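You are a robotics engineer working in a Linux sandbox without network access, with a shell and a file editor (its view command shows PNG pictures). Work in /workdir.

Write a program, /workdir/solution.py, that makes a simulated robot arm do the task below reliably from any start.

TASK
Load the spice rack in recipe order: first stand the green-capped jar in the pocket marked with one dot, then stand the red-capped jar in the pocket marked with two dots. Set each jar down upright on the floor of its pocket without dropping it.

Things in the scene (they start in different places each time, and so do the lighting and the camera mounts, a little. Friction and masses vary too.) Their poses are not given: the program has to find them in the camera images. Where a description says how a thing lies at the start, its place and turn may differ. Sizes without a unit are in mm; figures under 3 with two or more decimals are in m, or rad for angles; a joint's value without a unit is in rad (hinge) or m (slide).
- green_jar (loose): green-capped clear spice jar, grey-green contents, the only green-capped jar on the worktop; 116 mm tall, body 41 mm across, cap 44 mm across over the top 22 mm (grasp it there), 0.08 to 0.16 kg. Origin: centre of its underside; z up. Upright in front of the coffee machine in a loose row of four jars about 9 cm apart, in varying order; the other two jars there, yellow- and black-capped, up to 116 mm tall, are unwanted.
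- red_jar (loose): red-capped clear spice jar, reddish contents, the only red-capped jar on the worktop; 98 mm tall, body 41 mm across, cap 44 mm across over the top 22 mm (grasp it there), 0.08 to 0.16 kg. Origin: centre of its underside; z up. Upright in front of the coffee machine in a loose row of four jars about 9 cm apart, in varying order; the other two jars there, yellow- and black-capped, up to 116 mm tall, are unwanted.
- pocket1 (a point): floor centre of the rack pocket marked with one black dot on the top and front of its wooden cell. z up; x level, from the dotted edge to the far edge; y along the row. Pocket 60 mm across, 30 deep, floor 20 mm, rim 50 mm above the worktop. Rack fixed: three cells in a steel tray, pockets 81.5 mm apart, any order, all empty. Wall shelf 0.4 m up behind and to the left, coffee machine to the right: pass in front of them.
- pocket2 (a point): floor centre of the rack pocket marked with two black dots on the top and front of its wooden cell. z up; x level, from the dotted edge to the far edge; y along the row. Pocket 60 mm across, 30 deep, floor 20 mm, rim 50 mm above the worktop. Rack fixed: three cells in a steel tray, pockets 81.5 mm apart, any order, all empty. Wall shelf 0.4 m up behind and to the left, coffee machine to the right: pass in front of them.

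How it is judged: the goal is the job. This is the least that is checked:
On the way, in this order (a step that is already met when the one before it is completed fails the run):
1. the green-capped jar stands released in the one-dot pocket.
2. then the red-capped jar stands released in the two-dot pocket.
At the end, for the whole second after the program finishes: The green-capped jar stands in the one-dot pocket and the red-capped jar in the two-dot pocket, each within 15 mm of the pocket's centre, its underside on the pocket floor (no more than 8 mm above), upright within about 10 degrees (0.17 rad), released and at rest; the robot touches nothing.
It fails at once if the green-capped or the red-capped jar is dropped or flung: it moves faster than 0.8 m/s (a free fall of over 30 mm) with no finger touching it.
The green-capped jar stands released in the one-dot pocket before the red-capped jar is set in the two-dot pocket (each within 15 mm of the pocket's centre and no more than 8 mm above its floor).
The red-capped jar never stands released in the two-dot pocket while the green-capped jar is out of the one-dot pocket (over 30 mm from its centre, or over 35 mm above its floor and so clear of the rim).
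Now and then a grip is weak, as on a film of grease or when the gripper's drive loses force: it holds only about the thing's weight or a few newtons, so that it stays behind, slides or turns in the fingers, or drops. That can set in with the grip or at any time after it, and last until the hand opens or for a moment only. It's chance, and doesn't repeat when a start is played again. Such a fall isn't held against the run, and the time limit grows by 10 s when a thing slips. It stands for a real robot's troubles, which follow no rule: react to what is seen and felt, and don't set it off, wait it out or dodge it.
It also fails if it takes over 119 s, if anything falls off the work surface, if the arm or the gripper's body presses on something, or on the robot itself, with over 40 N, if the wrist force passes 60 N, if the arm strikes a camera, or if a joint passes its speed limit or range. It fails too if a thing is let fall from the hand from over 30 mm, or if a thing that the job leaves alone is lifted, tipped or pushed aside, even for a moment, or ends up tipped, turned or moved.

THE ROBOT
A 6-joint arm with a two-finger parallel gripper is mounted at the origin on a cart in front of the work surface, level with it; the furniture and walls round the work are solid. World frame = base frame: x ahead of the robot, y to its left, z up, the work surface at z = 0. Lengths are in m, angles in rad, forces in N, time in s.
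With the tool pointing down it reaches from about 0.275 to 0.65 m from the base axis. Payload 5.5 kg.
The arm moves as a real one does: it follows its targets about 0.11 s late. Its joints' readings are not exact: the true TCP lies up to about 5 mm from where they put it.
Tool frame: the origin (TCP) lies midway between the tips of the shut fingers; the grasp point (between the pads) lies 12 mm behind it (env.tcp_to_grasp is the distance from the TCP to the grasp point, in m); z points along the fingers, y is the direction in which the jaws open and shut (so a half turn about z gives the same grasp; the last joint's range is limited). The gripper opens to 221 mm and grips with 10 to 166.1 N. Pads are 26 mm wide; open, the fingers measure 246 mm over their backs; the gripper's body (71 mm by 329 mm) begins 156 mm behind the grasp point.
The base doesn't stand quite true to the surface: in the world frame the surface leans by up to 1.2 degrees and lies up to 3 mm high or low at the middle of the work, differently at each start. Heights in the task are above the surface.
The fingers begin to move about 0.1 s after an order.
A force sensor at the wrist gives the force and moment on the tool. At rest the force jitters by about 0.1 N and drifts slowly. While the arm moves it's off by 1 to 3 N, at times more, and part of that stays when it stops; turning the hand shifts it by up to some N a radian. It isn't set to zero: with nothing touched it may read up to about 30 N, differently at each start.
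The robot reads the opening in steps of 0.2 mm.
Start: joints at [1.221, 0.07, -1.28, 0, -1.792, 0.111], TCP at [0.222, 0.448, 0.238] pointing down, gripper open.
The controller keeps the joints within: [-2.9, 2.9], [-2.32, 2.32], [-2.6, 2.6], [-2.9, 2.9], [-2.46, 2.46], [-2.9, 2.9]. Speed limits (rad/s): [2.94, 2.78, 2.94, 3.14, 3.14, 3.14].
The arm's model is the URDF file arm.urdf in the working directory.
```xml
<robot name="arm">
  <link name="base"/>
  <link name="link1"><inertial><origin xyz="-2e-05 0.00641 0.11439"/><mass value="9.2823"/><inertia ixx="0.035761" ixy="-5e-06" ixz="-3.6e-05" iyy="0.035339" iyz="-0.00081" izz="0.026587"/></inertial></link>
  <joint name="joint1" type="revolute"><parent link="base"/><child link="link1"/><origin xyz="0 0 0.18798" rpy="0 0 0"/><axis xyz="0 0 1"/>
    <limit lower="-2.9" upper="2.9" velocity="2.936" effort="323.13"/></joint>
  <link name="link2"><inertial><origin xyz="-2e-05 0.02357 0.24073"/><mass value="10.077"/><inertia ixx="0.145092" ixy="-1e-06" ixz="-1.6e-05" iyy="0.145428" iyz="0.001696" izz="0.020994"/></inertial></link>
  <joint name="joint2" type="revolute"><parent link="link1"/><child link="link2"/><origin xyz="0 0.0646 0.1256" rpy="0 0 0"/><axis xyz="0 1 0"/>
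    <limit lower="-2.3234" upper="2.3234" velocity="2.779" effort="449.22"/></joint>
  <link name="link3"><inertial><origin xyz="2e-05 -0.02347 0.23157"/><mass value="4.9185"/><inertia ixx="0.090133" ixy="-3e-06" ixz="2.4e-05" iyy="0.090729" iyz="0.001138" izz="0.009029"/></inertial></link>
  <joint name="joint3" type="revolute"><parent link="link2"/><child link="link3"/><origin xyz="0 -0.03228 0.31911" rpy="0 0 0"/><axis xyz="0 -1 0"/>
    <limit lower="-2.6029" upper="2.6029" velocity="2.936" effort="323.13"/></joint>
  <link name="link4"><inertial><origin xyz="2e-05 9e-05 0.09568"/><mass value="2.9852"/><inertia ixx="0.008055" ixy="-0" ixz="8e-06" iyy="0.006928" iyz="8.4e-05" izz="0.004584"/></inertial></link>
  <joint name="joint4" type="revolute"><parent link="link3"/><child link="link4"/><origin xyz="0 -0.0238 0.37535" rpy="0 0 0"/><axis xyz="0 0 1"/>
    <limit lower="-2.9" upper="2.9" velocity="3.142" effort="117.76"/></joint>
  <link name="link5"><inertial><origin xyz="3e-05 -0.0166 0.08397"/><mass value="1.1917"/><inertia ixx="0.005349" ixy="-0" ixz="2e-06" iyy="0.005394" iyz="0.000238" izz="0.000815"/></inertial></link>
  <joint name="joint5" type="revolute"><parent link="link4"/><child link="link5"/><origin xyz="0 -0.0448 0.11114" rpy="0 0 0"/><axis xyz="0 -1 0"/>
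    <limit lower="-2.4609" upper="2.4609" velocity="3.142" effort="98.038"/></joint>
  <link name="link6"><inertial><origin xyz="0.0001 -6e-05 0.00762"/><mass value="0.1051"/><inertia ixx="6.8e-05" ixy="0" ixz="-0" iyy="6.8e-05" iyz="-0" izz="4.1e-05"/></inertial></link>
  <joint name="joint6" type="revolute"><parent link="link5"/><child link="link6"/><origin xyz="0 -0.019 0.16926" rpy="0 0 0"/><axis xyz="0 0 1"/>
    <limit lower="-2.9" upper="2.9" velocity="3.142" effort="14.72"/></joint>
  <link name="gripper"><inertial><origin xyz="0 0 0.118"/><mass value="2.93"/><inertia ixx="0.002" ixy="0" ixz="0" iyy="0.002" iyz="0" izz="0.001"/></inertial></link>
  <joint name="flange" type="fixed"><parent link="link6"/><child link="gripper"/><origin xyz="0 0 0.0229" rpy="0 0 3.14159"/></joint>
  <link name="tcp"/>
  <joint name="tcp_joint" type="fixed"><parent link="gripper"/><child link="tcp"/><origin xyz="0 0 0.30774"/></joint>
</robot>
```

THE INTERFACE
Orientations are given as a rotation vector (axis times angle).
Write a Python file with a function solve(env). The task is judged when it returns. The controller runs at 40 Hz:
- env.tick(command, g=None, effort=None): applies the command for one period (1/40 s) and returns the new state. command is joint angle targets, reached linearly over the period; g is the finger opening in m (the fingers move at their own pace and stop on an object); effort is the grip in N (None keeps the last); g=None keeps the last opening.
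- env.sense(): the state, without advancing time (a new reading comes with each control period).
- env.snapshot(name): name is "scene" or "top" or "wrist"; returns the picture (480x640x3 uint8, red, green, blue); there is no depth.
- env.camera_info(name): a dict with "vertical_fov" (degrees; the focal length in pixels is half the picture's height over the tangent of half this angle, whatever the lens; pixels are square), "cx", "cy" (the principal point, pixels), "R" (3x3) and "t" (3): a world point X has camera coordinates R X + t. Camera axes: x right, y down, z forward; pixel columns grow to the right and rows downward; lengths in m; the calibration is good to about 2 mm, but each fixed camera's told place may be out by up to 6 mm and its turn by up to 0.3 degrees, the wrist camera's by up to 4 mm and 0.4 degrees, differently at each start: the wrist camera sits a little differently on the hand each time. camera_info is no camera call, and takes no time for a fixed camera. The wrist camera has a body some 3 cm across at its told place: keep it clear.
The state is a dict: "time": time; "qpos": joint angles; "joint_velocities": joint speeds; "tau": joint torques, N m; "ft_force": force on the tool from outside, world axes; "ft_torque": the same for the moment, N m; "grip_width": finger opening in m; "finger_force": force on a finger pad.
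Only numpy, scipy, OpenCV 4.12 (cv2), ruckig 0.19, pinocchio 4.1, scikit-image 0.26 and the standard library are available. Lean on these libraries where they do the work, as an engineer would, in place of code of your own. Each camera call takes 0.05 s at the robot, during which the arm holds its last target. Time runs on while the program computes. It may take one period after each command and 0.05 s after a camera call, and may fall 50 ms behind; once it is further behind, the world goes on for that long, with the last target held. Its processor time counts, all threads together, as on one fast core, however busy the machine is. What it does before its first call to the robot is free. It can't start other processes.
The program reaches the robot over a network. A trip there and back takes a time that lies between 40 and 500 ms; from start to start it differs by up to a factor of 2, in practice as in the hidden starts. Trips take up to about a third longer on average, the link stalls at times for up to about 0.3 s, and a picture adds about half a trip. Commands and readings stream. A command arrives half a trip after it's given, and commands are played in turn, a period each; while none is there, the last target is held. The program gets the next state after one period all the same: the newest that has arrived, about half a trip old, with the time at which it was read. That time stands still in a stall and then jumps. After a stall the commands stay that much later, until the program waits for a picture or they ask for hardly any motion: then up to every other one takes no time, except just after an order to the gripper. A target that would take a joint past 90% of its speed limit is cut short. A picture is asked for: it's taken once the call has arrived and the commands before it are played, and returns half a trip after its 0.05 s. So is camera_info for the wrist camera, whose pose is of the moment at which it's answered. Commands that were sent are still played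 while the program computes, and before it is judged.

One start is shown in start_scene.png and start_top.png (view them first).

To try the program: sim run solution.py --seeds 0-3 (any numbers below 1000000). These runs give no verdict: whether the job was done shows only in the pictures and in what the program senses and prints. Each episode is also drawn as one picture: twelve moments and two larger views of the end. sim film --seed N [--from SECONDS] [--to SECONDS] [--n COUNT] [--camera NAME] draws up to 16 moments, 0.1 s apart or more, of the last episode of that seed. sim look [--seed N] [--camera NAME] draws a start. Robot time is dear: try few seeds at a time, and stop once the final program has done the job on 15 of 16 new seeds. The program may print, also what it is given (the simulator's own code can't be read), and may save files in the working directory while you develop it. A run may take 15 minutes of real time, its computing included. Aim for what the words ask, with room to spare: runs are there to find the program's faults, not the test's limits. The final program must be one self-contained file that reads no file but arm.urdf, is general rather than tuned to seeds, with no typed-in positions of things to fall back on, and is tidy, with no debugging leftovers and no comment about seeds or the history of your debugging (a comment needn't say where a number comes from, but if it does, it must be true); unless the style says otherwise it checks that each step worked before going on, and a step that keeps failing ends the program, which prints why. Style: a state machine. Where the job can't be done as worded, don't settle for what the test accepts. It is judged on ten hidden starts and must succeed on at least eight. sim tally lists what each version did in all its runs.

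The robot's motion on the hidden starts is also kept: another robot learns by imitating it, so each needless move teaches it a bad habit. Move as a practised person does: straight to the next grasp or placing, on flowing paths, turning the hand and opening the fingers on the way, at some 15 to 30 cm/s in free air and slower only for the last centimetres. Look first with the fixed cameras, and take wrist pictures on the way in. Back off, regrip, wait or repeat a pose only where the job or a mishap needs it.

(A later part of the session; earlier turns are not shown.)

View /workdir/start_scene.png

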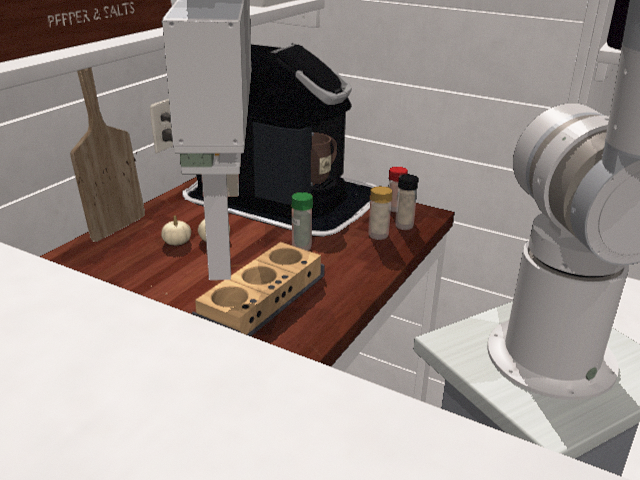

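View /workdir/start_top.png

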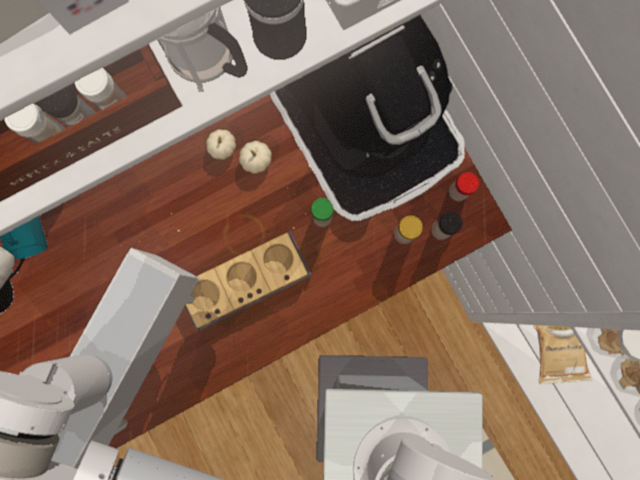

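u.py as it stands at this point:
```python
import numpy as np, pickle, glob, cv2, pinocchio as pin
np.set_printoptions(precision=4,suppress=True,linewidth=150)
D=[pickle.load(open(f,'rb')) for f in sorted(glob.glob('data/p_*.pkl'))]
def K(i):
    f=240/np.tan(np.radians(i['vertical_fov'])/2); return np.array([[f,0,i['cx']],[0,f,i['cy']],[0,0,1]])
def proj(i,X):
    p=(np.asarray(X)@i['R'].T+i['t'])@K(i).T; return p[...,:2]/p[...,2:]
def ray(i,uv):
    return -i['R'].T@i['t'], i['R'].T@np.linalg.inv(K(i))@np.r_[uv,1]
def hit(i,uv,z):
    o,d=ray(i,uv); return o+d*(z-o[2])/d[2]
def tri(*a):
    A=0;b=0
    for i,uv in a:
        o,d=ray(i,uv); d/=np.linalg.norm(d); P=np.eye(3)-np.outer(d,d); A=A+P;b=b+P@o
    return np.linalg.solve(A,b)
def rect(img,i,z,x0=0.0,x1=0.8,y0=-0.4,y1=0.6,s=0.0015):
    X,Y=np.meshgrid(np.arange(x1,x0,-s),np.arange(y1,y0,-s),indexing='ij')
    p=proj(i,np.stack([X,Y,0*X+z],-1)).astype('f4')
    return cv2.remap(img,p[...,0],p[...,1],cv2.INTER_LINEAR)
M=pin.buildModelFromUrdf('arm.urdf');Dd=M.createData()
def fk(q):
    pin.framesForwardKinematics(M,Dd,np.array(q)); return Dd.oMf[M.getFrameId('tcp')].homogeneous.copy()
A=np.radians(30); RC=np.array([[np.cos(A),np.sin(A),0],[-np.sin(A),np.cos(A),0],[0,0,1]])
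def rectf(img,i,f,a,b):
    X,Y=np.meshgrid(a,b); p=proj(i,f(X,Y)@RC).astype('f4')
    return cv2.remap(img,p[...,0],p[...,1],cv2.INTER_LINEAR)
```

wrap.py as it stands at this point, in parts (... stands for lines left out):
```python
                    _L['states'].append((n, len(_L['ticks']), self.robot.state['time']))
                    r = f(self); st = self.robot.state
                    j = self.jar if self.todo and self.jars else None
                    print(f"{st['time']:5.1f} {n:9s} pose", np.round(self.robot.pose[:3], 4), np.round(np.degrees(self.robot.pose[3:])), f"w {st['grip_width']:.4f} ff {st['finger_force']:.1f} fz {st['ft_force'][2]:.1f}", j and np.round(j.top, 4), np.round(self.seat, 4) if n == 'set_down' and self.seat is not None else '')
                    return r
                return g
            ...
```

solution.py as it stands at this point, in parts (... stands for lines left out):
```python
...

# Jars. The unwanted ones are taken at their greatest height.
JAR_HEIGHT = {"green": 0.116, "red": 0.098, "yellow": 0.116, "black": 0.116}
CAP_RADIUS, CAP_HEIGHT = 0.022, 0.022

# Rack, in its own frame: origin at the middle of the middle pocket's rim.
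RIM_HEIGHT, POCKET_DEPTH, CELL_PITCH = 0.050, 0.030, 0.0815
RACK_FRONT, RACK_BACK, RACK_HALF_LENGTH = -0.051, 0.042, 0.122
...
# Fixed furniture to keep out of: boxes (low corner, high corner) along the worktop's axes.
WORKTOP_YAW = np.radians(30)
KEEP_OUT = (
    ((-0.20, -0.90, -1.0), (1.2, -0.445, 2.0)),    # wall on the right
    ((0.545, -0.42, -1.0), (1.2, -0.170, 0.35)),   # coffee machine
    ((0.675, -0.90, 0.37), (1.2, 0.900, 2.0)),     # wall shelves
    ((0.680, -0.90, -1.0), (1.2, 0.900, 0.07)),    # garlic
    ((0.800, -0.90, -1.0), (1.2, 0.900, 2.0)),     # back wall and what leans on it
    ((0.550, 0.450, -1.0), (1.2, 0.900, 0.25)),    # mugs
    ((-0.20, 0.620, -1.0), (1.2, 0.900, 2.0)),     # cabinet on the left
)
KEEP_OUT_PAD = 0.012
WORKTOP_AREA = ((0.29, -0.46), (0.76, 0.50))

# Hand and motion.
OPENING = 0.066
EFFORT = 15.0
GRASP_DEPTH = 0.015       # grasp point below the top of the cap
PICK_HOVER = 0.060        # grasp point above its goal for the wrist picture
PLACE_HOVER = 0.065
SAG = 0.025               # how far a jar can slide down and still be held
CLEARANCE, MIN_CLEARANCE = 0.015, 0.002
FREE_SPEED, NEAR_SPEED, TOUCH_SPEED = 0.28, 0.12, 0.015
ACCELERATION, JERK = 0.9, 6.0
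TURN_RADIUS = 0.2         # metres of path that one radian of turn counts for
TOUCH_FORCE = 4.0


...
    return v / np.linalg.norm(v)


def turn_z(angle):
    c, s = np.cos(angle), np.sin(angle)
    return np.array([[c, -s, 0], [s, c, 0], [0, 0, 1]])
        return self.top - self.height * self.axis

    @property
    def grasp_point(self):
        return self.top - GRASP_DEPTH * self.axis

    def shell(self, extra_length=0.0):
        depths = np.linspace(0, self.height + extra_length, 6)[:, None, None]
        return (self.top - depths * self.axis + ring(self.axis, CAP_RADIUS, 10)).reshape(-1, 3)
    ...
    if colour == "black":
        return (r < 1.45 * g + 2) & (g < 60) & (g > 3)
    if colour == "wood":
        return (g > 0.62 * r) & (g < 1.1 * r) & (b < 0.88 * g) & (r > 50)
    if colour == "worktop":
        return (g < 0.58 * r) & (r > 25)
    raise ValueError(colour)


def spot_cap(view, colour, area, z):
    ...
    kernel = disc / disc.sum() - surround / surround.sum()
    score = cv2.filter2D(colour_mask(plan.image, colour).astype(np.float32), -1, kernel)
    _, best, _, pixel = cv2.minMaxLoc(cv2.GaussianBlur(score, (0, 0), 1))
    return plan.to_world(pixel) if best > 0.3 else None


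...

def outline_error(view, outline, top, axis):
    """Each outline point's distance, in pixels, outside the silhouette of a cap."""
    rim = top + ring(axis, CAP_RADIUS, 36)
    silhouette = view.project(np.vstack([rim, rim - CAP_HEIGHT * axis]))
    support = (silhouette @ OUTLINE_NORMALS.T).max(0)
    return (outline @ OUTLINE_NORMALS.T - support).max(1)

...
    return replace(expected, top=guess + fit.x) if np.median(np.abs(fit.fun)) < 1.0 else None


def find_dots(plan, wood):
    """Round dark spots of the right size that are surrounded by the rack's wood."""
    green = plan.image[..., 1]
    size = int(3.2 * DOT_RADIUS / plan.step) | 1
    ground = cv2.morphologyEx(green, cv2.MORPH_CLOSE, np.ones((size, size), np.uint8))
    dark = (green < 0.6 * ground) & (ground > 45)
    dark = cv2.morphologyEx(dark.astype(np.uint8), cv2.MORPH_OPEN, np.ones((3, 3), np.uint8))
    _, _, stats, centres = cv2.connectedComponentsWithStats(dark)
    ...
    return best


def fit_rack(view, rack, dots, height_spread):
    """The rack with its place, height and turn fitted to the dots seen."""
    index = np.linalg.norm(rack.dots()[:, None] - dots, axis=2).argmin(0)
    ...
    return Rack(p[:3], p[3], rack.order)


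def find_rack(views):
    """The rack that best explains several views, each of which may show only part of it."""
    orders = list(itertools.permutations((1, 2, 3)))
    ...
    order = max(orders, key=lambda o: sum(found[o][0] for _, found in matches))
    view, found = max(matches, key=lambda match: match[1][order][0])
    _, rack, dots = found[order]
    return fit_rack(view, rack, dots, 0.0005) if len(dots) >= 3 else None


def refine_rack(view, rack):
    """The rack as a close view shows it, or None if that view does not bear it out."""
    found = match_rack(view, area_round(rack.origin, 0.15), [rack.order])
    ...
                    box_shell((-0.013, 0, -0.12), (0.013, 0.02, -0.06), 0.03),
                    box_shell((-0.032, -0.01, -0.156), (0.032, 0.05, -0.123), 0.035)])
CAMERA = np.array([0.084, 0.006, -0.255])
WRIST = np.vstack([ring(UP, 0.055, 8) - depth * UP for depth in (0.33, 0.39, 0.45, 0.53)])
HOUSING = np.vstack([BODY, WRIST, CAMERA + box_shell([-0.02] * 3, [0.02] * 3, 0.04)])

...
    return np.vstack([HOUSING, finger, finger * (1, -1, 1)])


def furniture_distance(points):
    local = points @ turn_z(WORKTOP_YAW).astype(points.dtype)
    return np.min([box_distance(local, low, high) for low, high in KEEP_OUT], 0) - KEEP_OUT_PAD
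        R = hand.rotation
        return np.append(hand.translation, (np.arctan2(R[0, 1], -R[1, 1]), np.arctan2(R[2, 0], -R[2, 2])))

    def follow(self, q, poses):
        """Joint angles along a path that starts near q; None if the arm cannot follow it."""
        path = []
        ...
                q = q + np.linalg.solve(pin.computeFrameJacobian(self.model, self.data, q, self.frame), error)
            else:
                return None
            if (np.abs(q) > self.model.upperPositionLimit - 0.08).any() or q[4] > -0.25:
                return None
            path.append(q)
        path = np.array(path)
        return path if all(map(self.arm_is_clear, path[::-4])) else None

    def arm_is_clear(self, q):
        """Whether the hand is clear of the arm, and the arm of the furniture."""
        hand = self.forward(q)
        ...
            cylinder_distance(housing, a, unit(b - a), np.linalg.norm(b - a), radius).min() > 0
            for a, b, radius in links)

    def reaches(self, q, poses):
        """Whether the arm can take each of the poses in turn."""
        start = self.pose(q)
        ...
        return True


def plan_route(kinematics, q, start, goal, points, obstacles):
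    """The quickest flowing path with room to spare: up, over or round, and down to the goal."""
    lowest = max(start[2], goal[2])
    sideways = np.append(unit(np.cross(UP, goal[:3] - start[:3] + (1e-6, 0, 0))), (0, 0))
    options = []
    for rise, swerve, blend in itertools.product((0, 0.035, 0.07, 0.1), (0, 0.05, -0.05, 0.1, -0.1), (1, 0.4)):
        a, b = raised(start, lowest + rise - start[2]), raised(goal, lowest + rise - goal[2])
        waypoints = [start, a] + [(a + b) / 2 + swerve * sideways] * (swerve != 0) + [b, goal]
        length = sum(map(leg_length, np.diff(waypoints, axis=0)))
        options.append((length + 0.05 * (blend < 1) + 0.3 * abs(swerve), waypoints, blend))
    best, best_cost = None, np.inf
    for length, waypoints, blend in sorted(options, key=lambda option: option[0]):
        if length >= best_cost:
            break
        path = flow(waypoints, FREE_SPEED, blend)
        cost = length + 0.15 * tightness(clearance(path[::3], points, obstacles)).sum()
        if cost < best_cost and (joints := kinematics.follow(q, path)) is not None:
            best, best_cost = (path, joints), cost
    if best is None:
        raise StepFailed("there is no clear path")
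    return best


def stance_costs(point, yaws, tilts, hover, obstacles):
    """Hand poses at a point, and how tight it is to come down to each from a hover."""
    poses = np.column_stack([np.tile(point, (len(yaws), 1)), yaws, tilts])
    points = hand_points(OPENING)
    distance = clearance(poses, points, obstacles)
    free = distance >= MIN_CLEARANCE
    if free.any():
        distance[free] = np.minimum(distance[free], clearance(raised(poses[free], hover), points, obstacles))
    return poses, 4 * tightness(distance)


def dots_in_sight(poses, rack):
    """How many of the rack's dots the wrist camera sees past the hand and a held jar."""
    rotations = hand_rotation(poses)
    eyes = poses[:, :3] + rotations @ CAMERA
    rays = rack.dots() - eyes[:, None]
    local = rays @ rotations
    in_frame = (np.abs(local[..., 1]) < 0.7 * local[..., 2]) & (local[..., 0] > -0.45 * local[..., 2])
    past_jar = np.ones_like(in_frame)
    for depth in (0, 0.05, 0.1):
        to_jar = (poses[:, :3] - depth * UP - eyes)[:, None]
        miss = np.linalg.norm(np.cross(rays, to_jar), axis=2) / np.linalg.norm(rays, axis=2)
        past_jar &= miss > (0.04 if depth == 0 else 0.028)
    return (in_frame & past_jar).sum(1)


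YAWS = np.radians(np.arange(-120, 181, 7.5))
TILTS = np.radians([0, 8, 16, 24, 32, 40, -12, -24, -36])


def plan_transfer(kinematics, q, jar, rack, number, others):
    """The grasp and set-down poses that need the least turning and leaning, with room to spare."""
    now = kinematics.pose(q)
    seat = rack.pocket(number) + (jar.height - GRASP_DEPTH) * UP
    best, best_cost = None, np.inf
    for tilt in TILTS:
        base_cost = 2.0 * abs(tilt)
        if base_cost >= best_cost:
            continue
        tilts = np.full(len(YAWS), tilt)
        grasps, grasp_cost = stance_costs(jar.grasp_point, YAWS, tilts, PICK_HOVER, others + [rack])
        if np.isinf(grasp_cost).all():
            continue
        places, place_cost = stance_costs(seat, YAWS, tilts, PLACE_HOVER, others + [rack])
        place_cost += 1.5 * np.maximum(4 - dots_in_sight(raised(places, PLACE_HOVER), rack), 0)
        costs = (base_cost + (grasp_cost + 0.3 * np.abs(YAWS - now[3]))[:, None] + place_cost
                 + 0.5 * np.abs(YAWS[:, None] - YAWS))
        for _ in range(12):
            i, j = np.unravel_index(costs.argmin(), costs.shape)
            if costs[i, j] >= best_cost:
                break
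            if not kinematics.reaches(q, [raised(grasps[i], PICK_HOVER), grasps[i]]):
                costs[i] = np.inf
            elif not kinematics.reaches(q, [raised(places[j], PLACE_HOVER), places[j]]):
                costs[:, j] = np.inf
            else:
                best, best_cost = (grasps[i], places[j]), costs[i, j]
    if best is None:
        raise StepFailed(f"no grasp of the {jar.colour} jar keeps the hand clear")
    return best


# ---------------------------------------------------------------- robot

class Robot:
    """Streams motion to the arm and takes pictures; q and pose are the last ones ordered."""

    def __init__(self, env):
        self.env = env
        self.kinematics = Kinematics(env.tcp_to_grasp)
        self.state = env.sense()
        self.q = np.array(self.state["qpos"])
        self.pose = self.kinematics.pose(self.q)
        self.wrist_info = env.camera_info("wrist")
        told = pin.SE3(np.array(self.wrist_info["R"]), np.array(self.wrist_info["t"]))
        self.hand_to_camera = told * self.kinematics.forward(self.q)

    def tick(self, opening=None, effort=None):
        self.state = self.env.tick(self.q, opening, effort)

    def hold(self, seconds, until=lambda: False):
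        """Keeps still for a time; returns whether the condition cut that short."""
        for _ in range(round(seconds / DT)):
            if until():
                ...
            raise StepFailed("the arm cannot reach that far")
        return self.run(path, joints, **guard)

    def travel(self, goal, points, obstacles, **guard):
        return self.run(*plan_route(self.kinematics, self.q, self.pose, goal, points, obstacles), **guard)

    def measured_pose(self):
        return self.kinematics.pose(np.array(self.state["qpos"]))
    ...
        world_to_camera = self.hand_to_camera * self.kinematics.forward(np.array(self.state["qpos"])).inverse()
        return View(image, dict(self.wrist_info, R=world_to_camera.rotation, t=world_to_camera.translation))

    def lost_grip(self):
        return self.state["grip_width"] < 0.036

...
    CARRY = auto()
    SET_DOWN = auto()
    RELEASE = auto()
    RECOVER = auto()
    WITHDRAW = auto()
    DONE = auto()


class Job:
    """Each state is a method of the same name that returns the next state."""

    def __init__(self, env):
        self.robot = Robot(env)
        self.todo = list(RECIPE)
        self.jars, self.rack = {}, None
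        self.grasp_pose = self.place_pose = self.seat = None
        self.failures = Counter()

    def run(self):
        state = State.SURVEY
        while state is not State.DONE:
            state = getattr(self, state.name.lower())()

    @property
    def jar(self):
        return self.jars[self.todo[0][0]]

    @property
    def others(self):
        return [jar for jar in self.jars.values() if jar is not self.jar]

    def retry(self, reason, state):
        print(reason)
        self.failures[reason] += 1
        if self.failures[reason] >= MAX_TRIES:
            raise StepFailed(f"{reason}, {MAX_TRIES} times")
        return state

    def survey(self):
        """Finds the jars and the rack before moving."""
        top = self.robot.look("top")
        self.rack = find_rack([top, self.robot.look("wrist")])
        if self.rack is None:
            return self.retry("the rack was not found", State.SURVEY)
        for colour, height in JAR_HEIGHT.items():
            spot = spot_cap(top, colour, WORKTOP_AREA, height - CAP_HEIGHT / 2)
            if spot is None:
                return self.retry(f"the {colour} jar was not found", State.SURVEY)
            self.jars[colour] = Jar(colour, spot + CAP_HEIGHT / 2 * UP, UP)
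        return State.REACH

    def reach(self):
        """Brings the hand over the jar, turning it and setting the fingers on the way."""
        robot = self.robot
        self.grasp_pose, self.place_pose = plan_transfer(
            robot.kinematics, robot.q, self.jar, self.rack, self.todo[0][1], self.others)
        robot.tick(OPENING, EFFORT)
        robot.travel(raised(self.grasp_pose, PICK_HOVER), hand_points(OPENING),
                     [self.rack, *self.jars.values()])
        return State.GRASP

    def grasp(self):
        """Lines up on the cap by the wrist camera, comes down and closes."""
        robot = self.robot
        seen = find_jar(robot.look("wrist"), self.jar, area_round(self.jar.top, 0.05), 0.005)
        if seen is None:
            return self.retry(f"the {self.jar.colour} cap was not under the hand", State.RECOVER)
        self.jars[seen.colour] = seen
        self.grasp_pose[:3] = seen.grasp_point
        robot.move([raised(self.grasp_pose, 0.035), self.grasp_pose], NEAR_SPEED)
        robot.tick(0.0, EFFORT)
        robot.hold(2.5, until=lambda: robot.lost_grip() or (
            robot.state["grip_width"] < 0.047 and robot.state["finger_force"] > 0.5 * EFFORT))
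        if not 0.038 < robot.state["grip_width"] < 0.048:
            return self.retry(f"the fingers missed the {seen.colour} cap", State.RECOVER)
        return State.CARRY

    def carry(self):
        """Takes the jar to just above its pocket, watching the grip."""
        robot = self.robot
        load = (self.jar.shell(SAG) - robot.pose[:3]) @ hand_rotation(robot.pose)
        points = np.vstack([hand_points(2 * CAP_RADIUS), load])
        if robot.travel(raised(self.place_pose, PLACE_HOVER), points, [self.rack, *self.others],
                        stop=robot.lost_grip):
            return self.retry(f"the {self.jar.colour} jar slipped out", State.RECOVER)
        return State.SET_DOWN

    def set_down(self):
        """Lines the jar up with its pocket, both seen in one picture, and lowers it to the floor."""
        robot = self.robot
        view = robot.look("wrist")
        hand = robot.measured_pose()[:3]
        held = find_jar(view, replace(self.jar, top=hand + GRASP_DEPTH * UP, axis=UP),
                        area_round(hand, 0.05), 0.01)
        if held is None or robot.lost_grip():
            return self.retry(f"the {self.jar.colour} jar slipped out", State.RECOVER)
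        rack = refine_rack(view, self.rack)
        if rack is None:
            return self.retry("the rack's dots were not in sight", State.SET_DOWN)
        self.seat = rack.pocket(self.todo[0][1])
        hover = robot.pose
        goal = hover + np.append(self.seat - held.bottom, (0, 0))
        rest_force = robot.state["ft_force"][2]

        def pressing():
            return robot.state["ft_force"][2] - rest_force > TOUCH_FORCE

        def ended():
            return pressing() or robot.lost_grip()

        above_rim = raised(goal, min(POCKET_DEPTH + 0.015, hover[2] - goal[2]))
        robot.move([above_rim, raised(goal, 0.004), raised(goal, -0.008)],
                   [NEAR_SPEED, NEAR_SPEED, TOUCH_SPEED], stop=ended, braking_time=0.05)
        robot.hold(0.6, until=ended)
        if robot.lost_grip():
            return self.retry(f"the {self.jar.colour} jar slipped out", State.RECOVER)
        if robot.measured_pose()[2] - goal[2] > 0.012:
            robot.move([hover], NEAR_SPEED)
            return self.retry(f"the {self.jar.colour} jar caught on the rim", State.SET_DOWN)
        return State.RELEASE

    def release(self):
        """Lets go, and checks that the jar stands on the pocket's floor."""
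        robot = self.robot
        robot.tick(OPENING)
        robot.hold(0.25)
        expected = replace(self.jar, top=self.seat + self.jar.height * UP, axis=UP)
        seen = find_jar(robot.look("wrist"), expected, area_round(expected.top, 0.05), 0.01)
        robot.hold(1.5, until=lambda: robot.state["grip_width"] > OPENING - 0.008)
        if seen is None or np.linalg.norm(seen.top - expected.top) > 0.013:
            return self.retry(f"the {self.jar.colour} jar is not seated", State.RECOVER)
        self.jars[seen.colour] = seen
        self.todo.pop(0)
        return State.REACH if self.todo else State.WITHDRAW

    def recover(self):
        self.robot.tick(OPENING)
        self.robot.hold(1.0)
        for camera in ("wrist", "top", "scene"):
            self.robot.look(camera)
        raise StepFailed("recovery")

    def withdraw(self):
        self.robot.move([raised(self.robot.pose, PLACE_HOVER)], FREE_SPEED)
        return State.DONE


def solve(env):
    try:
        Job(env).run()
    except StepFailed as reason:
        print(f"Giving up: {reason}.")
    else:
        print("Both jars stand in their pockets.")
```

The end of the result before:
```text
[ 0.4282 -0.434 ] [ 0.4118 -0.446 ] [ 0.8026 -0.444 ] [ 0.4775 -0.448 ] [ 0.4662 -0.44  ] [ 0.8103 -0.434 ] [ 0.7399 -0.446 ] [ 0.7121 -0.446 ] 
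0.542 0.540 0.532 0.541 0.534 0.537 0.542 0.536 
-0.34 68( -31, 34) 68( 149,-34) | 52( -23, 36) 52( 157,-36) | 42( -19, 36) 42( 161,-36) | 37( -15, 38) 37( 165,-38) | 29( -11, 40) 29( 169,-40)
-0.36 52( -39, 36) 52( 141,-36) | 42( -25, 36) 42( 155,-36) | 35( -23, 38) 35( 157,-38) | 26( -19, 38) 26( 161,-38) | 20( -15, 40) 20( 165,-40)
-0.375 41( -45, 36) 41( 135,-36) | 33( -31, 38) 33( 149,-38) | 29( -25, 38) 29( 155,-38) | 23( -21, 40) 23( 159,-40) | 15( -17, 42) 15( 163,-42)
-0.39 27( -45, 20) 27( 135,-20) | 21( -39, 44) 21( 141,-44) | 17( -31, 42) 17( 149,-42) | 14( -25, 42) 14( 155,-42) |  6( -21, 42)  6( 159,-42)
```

```bash
cd /workdir; python - <<'E'
s=open('solution.py').read()
def rep(a,b):
    global s
    assert s.count(a)==1,(s.count(a),a); s=s.replace(a,b)
def between(a,b,new):
    global s
    i=s.index(a); j=s.index(b,i) if b else len(s); s=s[:i]+new+s[j:]
rep("CAP_RADIUS, CAP_HEIGHT = 0.022, 0.022\n","CAP_RADIUS, CAP_HEIGHT = 0.022, 0.022\nSEEN_CAP_RADIUS = 0.021   # the cap's coloured patch in a picture is a little narrower\n")
rep("""(1.2, -0.445, 2.0)),    # wall on the right
    ((0.545, -0.42, -1.0), (1.2, -0.170, 0.35)),   # coffee machine
""","""(1.2, -0.442, 2.0)),    # wall on the right
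    ((0.552, -0.42, -1.0), (1.2, -0.170, 0.35)),   # coffee machine
    ((0.538, -0.37, -1.0), (1.2, -0.235, 0.35)),   # its handle and drip tray
""")
rep("KEEP_OUT_PAD = 0.012","KEEP_OUT_PAD = 0.010")
between("OPENING = 0.066","GRASP_DEPTH","""OPENING = 0.062
CARRY_EFFORT = 25.0
FIRM_EFFORT = 70.0        # keeps a jar that is lifted on its side from swinging
GENTLE_EFFORT = 10.0      # lets the jar slide in the fingers rather than be forced down
""")
rep("TOUCH_FORCE = 4.0","TOUCH_FORCE = 5.0")
rep("0.28, 0.12, 0.015","0.28, 0.12, 0.014")
rep("""    @property
    def grasp_point(self):
        return self.top - GRASP_DEPTH * self.axis
""","""    @property
    def lean(self):
        return np.arccos(np.clip(self.axis[2], -1, 1))

    @property
    def azimuth(self):
        return np.arctan2(self.axis[1], self.axis[0])

    @property
    def grasp_point(self):
        \"\"\"On the cap; above the axis of a fallen jar, to keep the fingertips off the worktop.\"\"\"
        return self.top - GRASP_DEPTH * self.axis + 0.005 * np.sin(self.lean) * UP
""")
rep("""(b < 0.88 * g) & (r > 50)""","""((b < 0.88 * g) | (g > 240)) & (r > 50)""")
rep("""    raise ValueError(colour)
""","""    if colour == "glass":
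        return (g > 0.58 * r) & (b > 0.8 * g) & (g > 45) & (g < 240)
    raise ValueError(colour)
""")
rep("""    rim = top + ring(axis, CAP_RADIUS, 36)
    silhouette = view.project(np.vstack([rim, rim - CAP_HEIGHT * axis]))
""","""    rim = top + ring(axis, SEEN_CAP_RADIUS, 36)
    silhouette = view.project(np.vstack([rim, rim - CAP_HEIGHT * axis]))
""")
rep("green < 0.6 * ground","green < 0.62 * ground")
rep("best > 0.3 else","best > 0.25 else")
rep("""def find_dots(plan""",'''def fill_hull(mask, pixels, value):
    cv2.fillConvexPoly(mask, cv2.convexHull(np.round(8 * pixels).astype(np.int32)), value, shift=3)


class Sighting:
    """The largest patch of a cap's colour in a view, against which jar poses can be scored."""

    def __init__(self, view, colour, robot_parts):
        self.view = view
        hidden = np.zeros(view.image.shape[:2], np.uint8)
        for part in robot_parts:
            ahead = part[part @ view.R[2] + view.t[2] > 0.03]
            if len(ahead):
                fill_hull(hidden, view.project(ahead), 1)
        cap = colour_mask(view.image, colour)
        patches = cv2.morphologyEx(cap.astype(np.uint8), cv2.MORPH_OPEN, np.ones((3, 3), np.uint8))
        _, _, stats, centres = cv2.connectedComponentsWithStats(patches)
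        self.centre, self.size = None, 0
        for area, centre in zip(stats[1:, 4], centres[1:]):
            spot = view.at_height(centre, 0.06)
            margin = 0.1 * np.hypot(*(spot - view.eye)[:2]) / view.eye[2] + 0.02
            over_worktop = box_distance(spot @ turn_z(WORKTOP_YAW), (*WORKTOP_AREA[0], -1),
                                        (*WORKTOP_AREA[1], 1)) < margin
            size = area / (np.pi * (CAP_RADIUS * view.pixels_per_metre(spot)) ** 2)
            if over_worktop and max(self.size, 0.35) < size < 3:
                self.centre, self.size = centre, size
        glass = colour_mask(view.image, "glass") & ~cap
        self.cap_evidence = np.where(cap, 1.0, hidden - 1.0)
        self.body_evidence = np.where(hidden, 0, np.where(glass, 0.5, -0.5))

    def place(self, colour, axis, cap_height):
        return Jar(colour, self.view.at_height(self.centre, cap_height) + axis * CAP_HEIGHT / 2, axis)

    def score(self, jar):
        """The evidence for the jar's picture, in cap areas."""
        rim = jar.top + ring(jar.axis, SEEN_CAP_RADIUS, 12)
        rims = self.view.project(rim - np.array([0, CAP_HEIGHT, jar.height])[:, None, None] * jar.axis)
        limit = self.view.image.shape[1::-1]
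        low = np.clip(rims.min((0, 1)).astype(int), 0, np.subtract(limit, 1))
        high = np.clip(rims.max((0, 1)).astype(int) + 2, low + 1, limit)
        window = np.s_[low[1]:high[1], low[0]:high[0]]
        drawn = np.zeros((high - low)[::-1], np.uint8)
        parts = [(rims[1:], 2), (rims[:2], 1)]
        for pixels, label in parts[::1 if (self.view.eye - jar.top) @ jar.axis > 0 else -1]:
            fill_hull(drawn, pixels.reshape(-1, 2) - low, label)
        total = self.cap_evidence[window][drawn == 1].sum() + self.body_evidence[window][drawn == 2].sum()
        return total / (np.pi * (CAP_RADIUS * self.view.pixels_per_metre(jar.top)) ** 2)


def direction(lean, azimuth):
    return np.array([np.sin(lean) * np.cos(azimuth), np.sin(lean) * np.sin(azimuth), np.cos(lean)])


# How a jar can come to rest: (lean in degrees, height of what it rests on, whether that needs the rack).
RESTS = ((0, 0, False), (90, 0, False), (0, RIM_HEIGHT - POCKET_DEPTH, True), (0, RIM_HEIGHT, True),
         (30, RIM_HEIGHT - POCKET_DEPTH, True), (60, 0, True), (90, RIM_HEIGHT, True), (115, 0, True))


def find_fallen_jar(sightings, colour, rack):
    """The resting pose that best explains the sightings, or None if none does well."""
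    best, best_score = None, 0.6
    for degrees, support, on_rack in RESTS if sightings else ():
        lean = np.radians(degrees)
        cap_height = support + CAP_RADIUS * np.sin(lean) + max(
            (JAR_HEIGHT[colour] - CAP_HEIGHT / 2) * np.cos(lean), 0)
        for azimuth in np.radians(np.arange(0, 360 if degrees else 1, 8)):
            jars = [s.place(colour, direction(lean, azimuth), cap_height) for s in sightings]
            middle = jars[0].top - 0.6 * jars[0].height * jars[0].axis
            if on_rack and rack.distance(middle * (1, 1, 0)) > 0.02:
                continue
            disagreement = np.linalg.norm(np.ptp([jar.top for jar in jars], axis=0))
            if disagreement > 0.06:
                break
            score = (sum(s.score(jar) for s, jar in zip(sightings, jars))
                     - (disagreement / 0.035) ** 2 - 0.15 * on_rack)
            if score > best_score:
                best, best_score = jars[0], score
    return best


def refine_azimuth(sighting, jar):
    """A fallen jar with the heading that a close view shows."""
    cap_height = (jar.top - jar.axis * CAP_HEIGHT / 2)[2]
    return max((sighting.place(jar.colour, direction(jar.lean, jar.azimuth + turn), cap_height)
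                for turn in np.radians(np.arange(-24, 25, 2))), key=sighting.score)


def find_dots(plan''')
between("def fit_rack","def find_rack",'''def fit_rack(view, rack, dots, prior, height_spread):
    """The rack fitted to the dots seen; its height and turn are drawn towards the prior's."""
    index = np.linalg.norm(rack.dots()[:, None] - dots, axis=2).argmin(0)
    pixels = view.project(dots)

    def errors(p):
        model = Rack(p[:3], p[3], rack.order).dots()[index]
        return np.append((view.project(model) - pixels) / 0.3,
                         ((p[2] - prior.origin[2]) / height_spread, wrap(p[3] - prior.yaw) / 0.015))

    p = least_squares(errors, np.append(rack.origin, rack.yaw), x_scale=0.001, max_nfev=20).x
    return Rack(p[:3], p[3], rack.order)


''')
rep("fit_rack(view, rack, dots, 0.0005)","fit_rack(view, rack, dots, rack, 0.0005)")
between("def refine_rack","# -------",'''def refine_rack(view, rack, least_dots):
    """The rack as a close view shows it, or None if that view does not bear it out."""
    found = match_rack(view, area_round(rack.origin, 0.15), [rack.order])
    if not found or len(found[rack.order][2]) < least_dots:
        return None
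    seen = fit_rack(view, *found[rack.order][1:], rack, 0.004)
    return seen if np.linalg.norm(seen.dots() - rack.dots(), axis=1).max() < 0.022 else None


''')
rep("def turn_z","def wrap(angle):\n    return (angle + np.pi) % (2 * np.pi) - np.pi\n\n\ndef turn_z")
between("WRIST = np","def furniture_distance",'''CAMERA_BODY = CAMERA + box_shell([-0.02] * 3, [0.02] * 3, 0.04)
WRIST = np.vstack([ring(UP, radius, 8) - depth * UP
                   for depth, radius in ((0.33, 0.042), (0.38, 0.042), (0.45, 0.06), (0.53, 0.06))])


def fingers(opening):
    finger = FINGER + (0, opening / 2, 0)
    return [finger, finger * (1, -1, 1)]


def hand_points(opening):
    return np.vstack([BODY, CAMERA_BODY, WRIST, *fingers(opening)])


''')
rep("upperPositionLimit - 0.08","upperPositionLimit - 0.04")
between("    def arm_is_clear","    def reaches",'''    def links(self, q):
        """The column, upper arm and forearm as cylinders: (one end, other end, radius)."""
        self.forward(q)
        _, _, shoulder, elbow, _, wrist, _ = (joint.translation.copy() for joint in self.data.oMi)
        return (np.zeros(3), 0.40 * UP, 0.15), (shoulder, elbow, 0.10), (elbow, wrist, 0.075)

    def arm_is_clear(self, q):
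        """Whether the hand is clear of the arm, and the arm of the furniture."""
        hand, links = self.forward(q), self.links(q)
        body = np.vstack([BODY, CAMERA_BODY]) @ hand.rotation.T + hand.translation
        return furniture_distance(np.array(links[2][:2])).min() > 0.06 and all(
            cylinder_distance(body, a, unit(b - a), np.linalg.norm(b - a), radius).min() > 0
            for a, b, radius in links)

    def convex_parts(self, q, opening):
        """The robot as clouds of world points, each standing for its convex hull."""
        hand = self.forward(q)
        slim_fingers = [finger[finger[:, 2] > -0.121] for finger in fingers(opening)]
        parts = [part @ hand.rotation.T + hand.translation for part in (BODY, WRIST, *slim_fingers)]
        return parts + [np.vstack([end + ring(unit(b - a), radius, 8) for end in (a, b)])
                        for a, b, radius in self.links(q)[1:]]

''')
between("def plan_route","# ---------------------------------------------------------------- robot",'''def plan_route(kinematics, q, start, goal, points, obstacles):
    """The shortest flowing path with room to spare: up, over or round, and down to the goal."""
    sideways = np.append(unit(np.cross(UP, goal[:3] - start[:3] + (1e-6, 0, 0))), (0, 0))
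    options = []
    for lift, drop, swerve, blend in itertools.product(
            (0, 0.05, 0.09, 0.13, 0.18), (0, 0.04, 0.09), (0, 0.05, -0.05, 0.11, -0.11), (1, 0.4)):
        a, b = raised(start, lift), raised(goal, drop)
        waypoints = [start, a] + [(a + b) / 2 + swerve * sideways] * (swerve != 0) + [b, goal]
        length = sum(map(leg_length, np.diff(waypoints, axis=0)))
        if a[2] > 0.14 or lift > 0.05:
            options.append((length + 0.05 * (blend < 1) + 0.3 * abs(swerve), waypoints, blend))
    best, best_cost = None, np.inf
    for length, waypoints, blend in sorted(options, key=lambda option: option[0]):
        if length >= best_cost:
            break
        path = flow(waypoints, FREE_SPEED, blend)
        # Rising straight up from where the hand is, as out of a pocket, needs no check.
        under_way = path[np.abs(path - start)[:, [0, 1, 3, 4]].max(1) > 0.003]
        if len(under_way) and tightness(clearance(under_way[::8], points, obstacles)).max() == np.inf:
            continue
        samples = under_way[::2]
        strides = np.linalg.norm(np.diff(samples[:, :3], axis=0, prepend=samples[:1, :3]), axis=1) + 1e-4
        cost = length + 8 * tightness(clearance(samples, points, obstacles)) @ strides
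        if cost < best_cost and (joints := kinematics.follow(q, path)) is not None:
            best, best_cost = (path, joints), cost
    if best is None:
        raise StepFailed("there is no clear path")
    return best


def stances(point, yaws, tilt):
    return np.column_stack([np.tile(point, (len(yaws), 1)), yaws, np.full(len(yaws), tilt)])


def stance_costs(poses, hover, obstacles):
    """How tight it is to come down to each pose from a hover above it."""
    wrist = poses[:, :3] - 0.488 * hand_rotation(poses)[..., 2]
    span = np.linalg.norm(wrist - 0.314 * UP, axis=1)
    distance = np.where((span > 0.25) & (span < 0.81), np.inf, 0)
    for height in (0, hover):
        free = distance >= MIN_CLEARANCE
        if free.any():
            distance[free] = np.minimum(
                distance[free], clearance(raised(poses[free], height), hand_points(OPENING), obstacles))
    return 5 * tightness(distance)


def dots_in_sight(poses, rack):
    """How many of the rack's dots the wrist camera sees past the fingers and a held jar."""
    rotations = hand_rotation(poses)
    rays = (rack.dots() - poses[:, None, :3]) @ rotations - CAMERA
    in_frame = (np.abs(rays[..., 1]) < 0.7 * rays[..., 2]) & (rays[..., 0] > -0.38 * rays[..., 2])
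    along = CAMERA + rays[..., None, :] * np.linspace(0.3, 0.97, 24)[:, None]
    up = rotations[0, 2]
    gaps = np.minimum(box_distance(along, (-0.013, -0.04, -0.12), (0.013, 0.04, 0.012)),
                      cylinder_distance(along, GRASP_DEPTH * up, -up, 0.11, CAP_RADIUS))
    return (in_frame & (gaps.min(-1) > 0.005)).sum(1)


YAWS = np.radians(np.arange(-100, 200, 4))


def grasp_options(jar):
    """Yields (cost, yaws, tilt, the tilt at which the jar so held is upright)."""
    if jar.lean < 0.01:
        for tilt in np.radians(np.arange(0, 46, 4)):
            yield 1.5 * tilt, YAWS[YAWS < 2.5], tilt, tilt
        return
    for side, tilt in itertools.product((1, -1), np.radians(np.arange(-20, 71, 5))):
        yaw = jar.azimuth + np.pi * (side < 0)
        yaws = np.array([y for y in yaw + 2 * np.pi * np.array([-1, 0, 1]) if -2.8 < y < 3.8])
        upright = jar.lean - tilt
        if abs(upright) < np.radians(71):
            yield tilt ** 2 + upright ** 2, yaws, -side * tilt, side * upright


def plan_transfer(kinematics, q, jar, options, rack, number, others):
    """The grasp and set-down poses that need the least turning and leaning, with room to spare."""
    now = kinematics.pose(q)
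    seat = rack.pocket(number) + (jar.height - GRASP_DEPTH) * UP
    obstacles = [rack, *others]
    best, best_cost = None, np.inf
    for base_cost, yaws, tilt, upright_tilt in sorted(options, key=lambda option: option[0]):
        if base_cost >= best_cost:
            break
        grasps = stances(jar.grasp_point, yaws, tilt)
        grasp_cost = base_cost + stance_costs(grasps, PICK_HOVER, obstacles) + 0.3 * np.abs(yaws - now[3])
        if grasp_cost.min() >= best_cost:
            continue
        places = stances(seat, YAWS, upright_tilt)
        dots = dots_in_sight(raised(places, PLACE_HOVER), rack)
        place_cost = stance_costs(places, PLACE_HOVER, obstacles) + np.interp(dots, (0, 2, 3, 4), (6, 2, 0.3, 0))
        costs = grasp_cost[:, None] + place_cost + 0.4 * np.abs(yaws[:, None] - YAWS)
        while costs.min() < best_cost:
            i, j = np.unravel_index(costs.argmin(), costs.shape)
            if not kinematics.reaches(q, [raised(places[j], PLACE_HOVER), places[j]]):
                costs[:, j] = np.inf
            elif not kinematics.reaches(q, [raised(grasps[i], PICK_HOVER), grasps[i]]):
                costs[i] = np.inf
            else:
                best, best_cost = (grasps[i], places[j]), costs[i, j]
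    return best


''')
between("    def reaches","def plan_route",'''    def reaches(self, poses):
        """Whether the arm, elbow up, can take each of some poses that lie close together."""
        bearing = np.arctan2(poses[0][1], poses[0][0])
        q = np.array([bearing, 0.07, -1.28, 0, -1.79, 0])
        for pose in np.linspace(self.pose(q), poses[0], 7)[1:-1]:
            if (q := self.inverse(q, pose)) is None:
                return False
        return all(self.follow(q, pose[None]) is not None for pose in poses)


''')
between("    def follow","    def links",'''    def inverse(self, q, pose):
        """The joint angles near q that give a pose, or None."""
        goal = pin.SE3(hand_rotation(pose), pose[:3])
        for _ in range(10):
            error = pin.log6(self.forward(q).actInv(goal)).vector
            if error @ error < 1e-10:
                return q
            q = q + np.linalg.solve(pin.computeFrameJacobian(self.model, self.data, q, self.frame), error)
        return None

    def follow(self, q, poses):
        """Joint angles along a path that starts near q; None if the arm cannot follow it."""
        path = []
        for pose in poses:
            q = self.inverse(q, pose)
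            if q is None or (np.abs(q) > self.model.upperPositionLimit - 0.04).any() or q[4] > -0.25:
                return None
            path.append(q)
        path = np.array(path)
        return path if all(map(self.arm_is_clear, path[::-4])) else None

''')
rep("""        for pose in np.linspace(self.pose(q), poses[0], 7)[1:-1]:""","""        start = np.append(self.pose(q)[:3], (bearing, 0))
        for pose in np.linspace(start, poses[0], 7)[1:-1]:""")
s=s.replace("kinematics.reaches(q, [","kinematics.reaches([")
rep("def plan_transfer(kinematics, q, jar","def plan_transfer(kinematics, now, jar")
rep("    now = kinematics.pose(q)\n","")
rep("""    def travel(self, goal, points, obstacles, **guard):
        return self.run(*plan_route(self.kinematics, self.q, self.pose, goal, points, obstacles), **guard)
""","""    def route(self, goal, points, obstacles):
        return plan_route(self.kinematics, self.q, self.pose, goal, points, obstacles)
""")
rep("""    def lost_grip""",'''    def parts(self):
        return self.kinematics.convex_parts(np.array(self.state["qpos"]), self.state["grip_width"])

    def lost_grip''')
rep("""        self.wrist_info = env""","""        self.home = self.pose
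        self.wrist_info = env""")
between("    RECOVER = auto()","def solve",'''    RECOVER = auto()
    STAND_ASIDE = auto()
    WITHDRAW = auto()
    DONE = auto()


class Job:
    """Each state is a method of the same name that returns the next state."""

    def __init__(self, env):
        self.robot = Robot(env)
        self.todo = list(RECIPE)
        self.jars, self.rack = {}, None
        self.survey_corrected = False
        self.grasp_pose = self.place_pose = self.carry_route = None
        self.failures = Counter()

    def run(self):
        state = State.SURVEY
        while state is not State.DONE:
            state = getattr(self, state.name.lower())()

    @property
    def colour(self):
        return self.todo[0][0]

    @property
    def jar(self):
        return self.jars[self.colour]

    @property
    def others(self):
        return [jar for jar in self.jars.values() if jar is not self.jar]

    @property
    def seated_jar(self):
        """The jar as it should end up."""
        return Jar(self.colour, self.rack.pocket(self.todo[0][1]) + self.jar.height * UP, UP)

    def is_seated(self, jar):
        return jar.lean < 0.01 and np.abs(jar.top - self.seated_jar.top).max() < 0.016

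    def plan(self, options):
        return plan_transfer(self.robot.kinematics, self.robot.pose, self.jar, options,
                             self.rack, self.todo[0][1], self.others)

    def retry(self, reason, state):
        print(f"Trouble: {reason}.")
        self.failures[reason] += 1
        if self.failures[reason] >= MAX_TRIES:
            raise StepFailed(f"{reason}, {MAX_TRIES} times")
        return state

    def slipped(self):
        return self.retry(f"the {self.colour} jar slipped out of the fingers", State.RECOVER)

    def next_jar(self):
        self.todo.pop(0)
        return State.REACH if self.todo else State.WITHDRAW

    def survey(self):
        """Finds the jars and the rack before moving."""
        top, wrist = self.robot.look("top"), self.robot.look("wrist")
        rack = find_rack([top, wrist])
        if rack is None:
            return self.retry("the rack was not found", State.SURVEY)
        self.rack = refine_rack(wrist, rack, 4) or rack
        for colour, height in JAR_HEIGHT.items():
            spot = spot_cap(top, colour, WORKTOP_AREA, height - CAP_HEIGHT / 2)
            if spot is None:
                return self.retry(f"the {colour} jar was not found", State.SURVEY)
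            self.jars[colour] = Jar(colour, spot + CAP_HEIGHT / 2 * UP, UP)
        return State.REACH

    def reach(self):
        """Brings the hand over the jar, turning it and setting the fingers on the way."""
        robot = self.robot
        poses = self.plan(grasp_options(self.jar))
        if poses is None:
            raise StepFailed(f"no grasp of the {self.colour} jar keeps the hand clear")
        self.grasp_pose, self.place_pose = poses
        route = robot.route(raised(self.grasp_pose, PICK_HOVER), hand_points(OPENING),
                            [self.rack, *self.jars.values()])
        robot.tick(OPENING, CARRY_EFFORT)
        robot.run(*route)
        return State.GRASP

    def sight_jar(self):
        """Corrects the jar's pose by a wrist picture; returns whether its cap was there."""
        view, jar = self.robot.look("wrist"), self.jar
        if jar.lean > 0:
            sighting = Sighting(view, jar.colour, self.robot.parts())
            if sighting.centre is None:
                return False
            jar = refine_azimuth(sighting, jar)
        seen = find_jar(view, jar, area_round(jar.top, 0.05), 0.004)
        if seen is None:
            return False
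        if not self.survey_corrected:
            # The top camera's error is much the same for all the jars.
            for other in self.others:
                other.top = other.top + (seen.top - jar.top) * (1, 1, 0)
            self.survey_corrected = True
        self.jars[seen.colour] = seen
        self.rack = refine_rack(view, self.rack, 4) or self.rack
        return True

    def grasp(self):
        """Lines up on the cap, comes down and closes."""
        robot = self.robot
        if not self.sight_jar():
            return self.retry(f"the {self.colour} cap was not under the hand", State.RECOVER)
        yaw, tilt = robot.pose[3:]
        nearby = [(cost + abs(t - tilt), yaws[np.abs(yaws - yaw) < 0.45], t, upright)
                  for cost, yaws, t, upright in grasp_options(self.jar) if abs(t - tilt) < 0.15]
        self.grasp_pose[:3] = self.jar.grasp_point
        if self.jar.lean > 0 or stance_costs(self.grasp_pose[None], PICK_HOVER, [self.rack, *self.others]) > 0.5:
            poses = self.plan(option for option in nearby if len(option[1]))
            if poses is None:
                return self.retry(f"the hand needs another way to the {self.colour} jar", State.REACH)
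            self.grasp_pose, self.place_pose = poses
        robot.move([raised(self.grasp_pose, 0.035), self.grasp_pose], NEAR_SPEED)
        effort = FIRM_EFFORT if self.jar.lean > 0 else CARRY_EFFORT
        robot.tick(0.0, effort)
        load = (self.jar.shell(SAG) - robot.pose[:3]) @ hand_rotation(robot.pose)
        self.carry_route = robot.route(raised(self.place_pose, PLACE_HOVER),
                                       np.vstack([hand_points(2 * CAP_RADIUS), load]), [self.rack, *self.others])
        robot.hold(1.5, until=lambda: robot.lost_grip() or (
            robot.state["grip_width"] < 0.046 and robot.state["finger_force"] > 0.5 * effort))
        if not 0.038 < robot.state["grip_width"] < 0.048:
            return self.retry(f"the fingers did not close on the {self.colour} cap", State.RECOVER)
        return State.CARRY

    def carry(self):
        """Takes the jar to just above its pocket, watching the grip."""
        if self.robot.run(*self.carry_route, stop=self.robot.lost_grip):
            return self.slipped()
        return State.SET_DOWN

    def set_down(self):
        """Lines the jar up with its pocket, both seen in one picture, and lowers it to the floor."""
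        robot = self.robot
        view = robot.look("wrist")
        hand = robot.measured_pose()[:3]
        held = find_jar(view, Jar(self.colour, hand + GRASP_DEPTH * UP, UP), area_round(hand, 0.05), 0.008)
        if held is None or robot.lost_grip():
            return self.slipped()
        rack = refine_rack(view, self.rack, 2)
        if rack is None:
            return self.retry("the rack's dots were not in sight", State.SET_DOWN)
        self.rack = rack
        hover = robot.pose
        goal = hover + np.append(self.seated_jar.top - held.top, (0, 0))
        rest_force = robot.state["ft_force"][2]
        touch_heights = []

        def ended():
            if robot.state["ft_force"][2] - rest_force > TOUCH_FORCE:
                touch_heights.append(robot.measured_pose()[2] - goal[2])
            return len(touch_heights) > 1 or robot.lost_grip()

        above_rim = raised(goal, POCKET_DEPTH + 0.015)
        robot.tick(effort=GENTLE_EFFORT)
        if not robot.move([above_rim, raised(goal, 0.004), raised(goal, -0.014)],
                          [NEAR_SPEED, NEAR_SPEED, TOUCH_SPEED], stop=ended, braking_time=0.05):
            robot.hold(0.6, until=ended)
        if robot.lost_grip():
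            return self.slipped()
        if touch_heights and touch_heights[-1] > 0.015:
            robot.move([raised(robot.pose, hover[2] - robot.pose[2])], NEAR_SPEED)
            return self.retry(f"the {self.colour} jar caught on the rim", State.SET_DOWN)
        return State.RELEASE

    def release(self):
        """Lets go, and checks that the jar stands on the pocket's floor."""
        robot = self.robot
        robot.tick(OPENING, CARRY_EFFORT)
        robot.hold(0.15)
        expected = self.seated_jar
        seen = find_jar(robot.look("wrist"), expected, area_round(expected.top, 0.05), 0.008)
        if not robot.hold(1.5, until=lambda: robot.state["grip_width"] > OPENING - 0.008):
            return self.retry("the fingers did not open", State.RELEASE)
        if seen is None or not self.is_seated(seen):
            return self.retry(f"the {self.colour} jar is not standing in its pocket", State.RECOVER)
        self.jars[seen.colour] = seen
        return self.next_jar()

    def recover(self):
        """Opens the hand and finds where the jar has come to rest."""
        robot = self.robot
        robot.tick(OPENING, CARRY_EFFORT)
        robot.hold(0.5)
        views = [robot.look(camera) for camera in ("wrist", "top", "scene")]
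        sightings = [Sighting(view, self.colour, robot.parts()) for view in views]
        jar = find_fallen_jar([s for s in sightings if s.centre is not None], self.colour, self.rack)
        if jar is None:
            return self.retry(f"the {self.colour} jar is not in sight", State.STAND_ASIDE)
        self.jars[self.colour] = jar
        return self.next_jar() if self.is_seated(jar) else State.REACH

    def stand_aside(self):
        """Clears the cameras' view: back to the start, or over to the right if already there."""
        robot = self.robot
        goal = robot.home
        if leg_length(goal - robot.pose) < 0.05:
            goal = np.append(turn_z(-0.9) @ goal[:3], goal[3:] - (0.6, 0))
        robot.run(*robot.route(goal, hand_points(OPENING), [self.rack, *self.others]))
        return State.RECOVER

    def withdraw(self):
        """Lifts the hand clear of the last jar."""
        self.robot.move([raised(self.robot.pose, PLACE_HOVER)], FREE_SPEED)
        return State.DONE


''')
open('solution.py','w').write(s)
E
sed -i "s/np.round(self.seat, 4) if n == 'set_down' and self.seat is not None else ''/np.round(self.seated_jar.top, 4) if n == 'set_down' else ''/" wrap.py
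cat > mc.py <<'E'
from u import *
import solution as S, time, sys
k=S.Kinematics(.0115); q0=np.array([1.221,0.07,-1.28,0,-1.792,0.111]); rng=np.random.default_rng(int(sys.argv[1]))
def scene():
    while 1:
        rack=S.Rack(np.array([rng.uniform(.41,.60),rng.uniform(0,.17),.05])@RC,np.radians(rng.uniform(21,39)),tuple(rng.permutation([1,2,3])))
        P=[(rng.uniform(.42,.58),rng.uniform(-.13,-.02)),(rng.uniform(.35,.46),rng.uniform(-.29,-.13)),(rng.uniform(.35,.46),rng.uniform(-.38,-.22)),(rng.uniform(.345,.47),rng.uniform(-.41,-.33))]
        cs=list(rng.permutation(['green','red','yellow']))+['black']
        J={str(c):S.Jar(str(c),np.array([*p,S.JAR_HEIGHT[c]])@RC,S.UP) for c,p in zip(cs,P)}
        P=np.array(P); d=np.linalg.norm(P[:,None]-P,axis=2)+np.eye(4)
        if d.min()>.062 and all(rack.distance(j.bottom)>.035 for j in J.values()) and not(P[0,0]>.47 and P[0,1]<-.1): return rack,J
if __name__=='__main__':
  out=[]
  for n in range(int(sys.argv[2])):
    rack,J=scene(); q=q0; pose=k.pose(q)
    try:
      for c,num in S.RECIPE:
        jar=J[c]; others=[j for j in J.values() if j is not jar]; t=time.process_time(); stage='plan'
        r=S.plan_transfer(k,pose,jar,S.grasp_options(jar),rack,num,others); t1=time.process_time()
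        if r is None: raise S.StepFailed('nograsp')
        g,p=r; stage='reach'
        path,jn=S.plan_route(k,q,pose,S.raised(g,S.PICK_HOVER),S.hand_points(S.OPENING),[rack,*J.values()]); t2=time.process_time()
        q=k.follow(jn[-1],g[None])[0]; stage='carry'
        load=(jar.shell(S.SAG)-g[:3])@S.hand_rotation(g); pts=np.vstack([S.hand_points(.044),load])
        path2,jn2=S.plan_route(k,q,g,S.raised(p,S.PLACE_HOVER),pts,[rack,*others]); t3=time.process_time()
        q=k.follow(jn2[-1],p[None])[0]; pose=p; J[c]=S.Jar(c,rack.pocket(num)+jar.height*S.UP,S.UP)
        out.append([t1-t,t2-t1,t3-t2,len(path)/40,len(path2)/40,np.degrees(g[4]),np.degrees(abs(g[3]-p[3])),S.dots_in_sight(S.raised(p,.065)[None],rack)[0],1e3*S.clearance(np.array([g,p]),S.hand_points(S.OPENING),[rack,*others]).min(),1e3*S.clearance(path,S.hand_points(S.OPENING),[rack,*others]).min(),1e3*S.clearance(path2[15:],pts,[rack,*others]).min(),max(abs(np.diff(j,axis=0)).max() for j in (jn,jn2))*40])
    except S.StepFailed as e: print(n,c,stage,e,RC@jar.top,RC@rack.pocket(num),np.degrees(r[0][3:]) if r else '',np.degrees(r[1][3:]) if r else '',[(RC@(o.top-jar.top))[:2] for o in others if np.linalg.norm(o.top-jar.top)<.1])
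  print('tplan treach tcarry Treach Tcarry tilt dyaw dots clr clr1 clr2 qd'); print(np.percentile(out,[0,5,50,95,100],axis=0).round(2))
E
OMP_NUM_THREADS=1 python mc.py 0 150
```

```text
3 red plan nograsp [ 0.4319 -0.3516  0.098 ] [0.4378 0.0332 0.02  ]   [array([-0.0383, -0.0533])]
59 green plan nograsp [ 0.415  -0.3629  0.116 ] [0.5589 0.1561 0.02  ]   [array([-0.0589, -0.0221])]
73 red reach there is no clear path [ 0.4375 -0.2771  0.098 ] [ 0.5803 -0.0201  0.02  ] [ 4. 20.] [16. 20.] []
tplan treach tcarry Treach Tcarry tilt dyaw dots clr clr1 clr2 qd
[[  0.01   0.01   0.01   1.35   1.25   0.     0.     0.     7.66   5.32   5.25   0.47]
 [  0.01   0.01   0.02   1.62   1.52   0.     0.     2.    11.8    9.     8.27   0.55]
 [  0.04   0.01   0.04   2.15   2.45   4.     0.     4.    15.88  10.1   10.     0.78]
 [  0.09   0.04   0.12   2.98   3.28  24.    72.     5.    27.26  55.55  10.     1.35]
 [  0.12   0.13   0.2    4.     3.6   40.   172.     6.    41.85 126.66  10.     2.33]]
```

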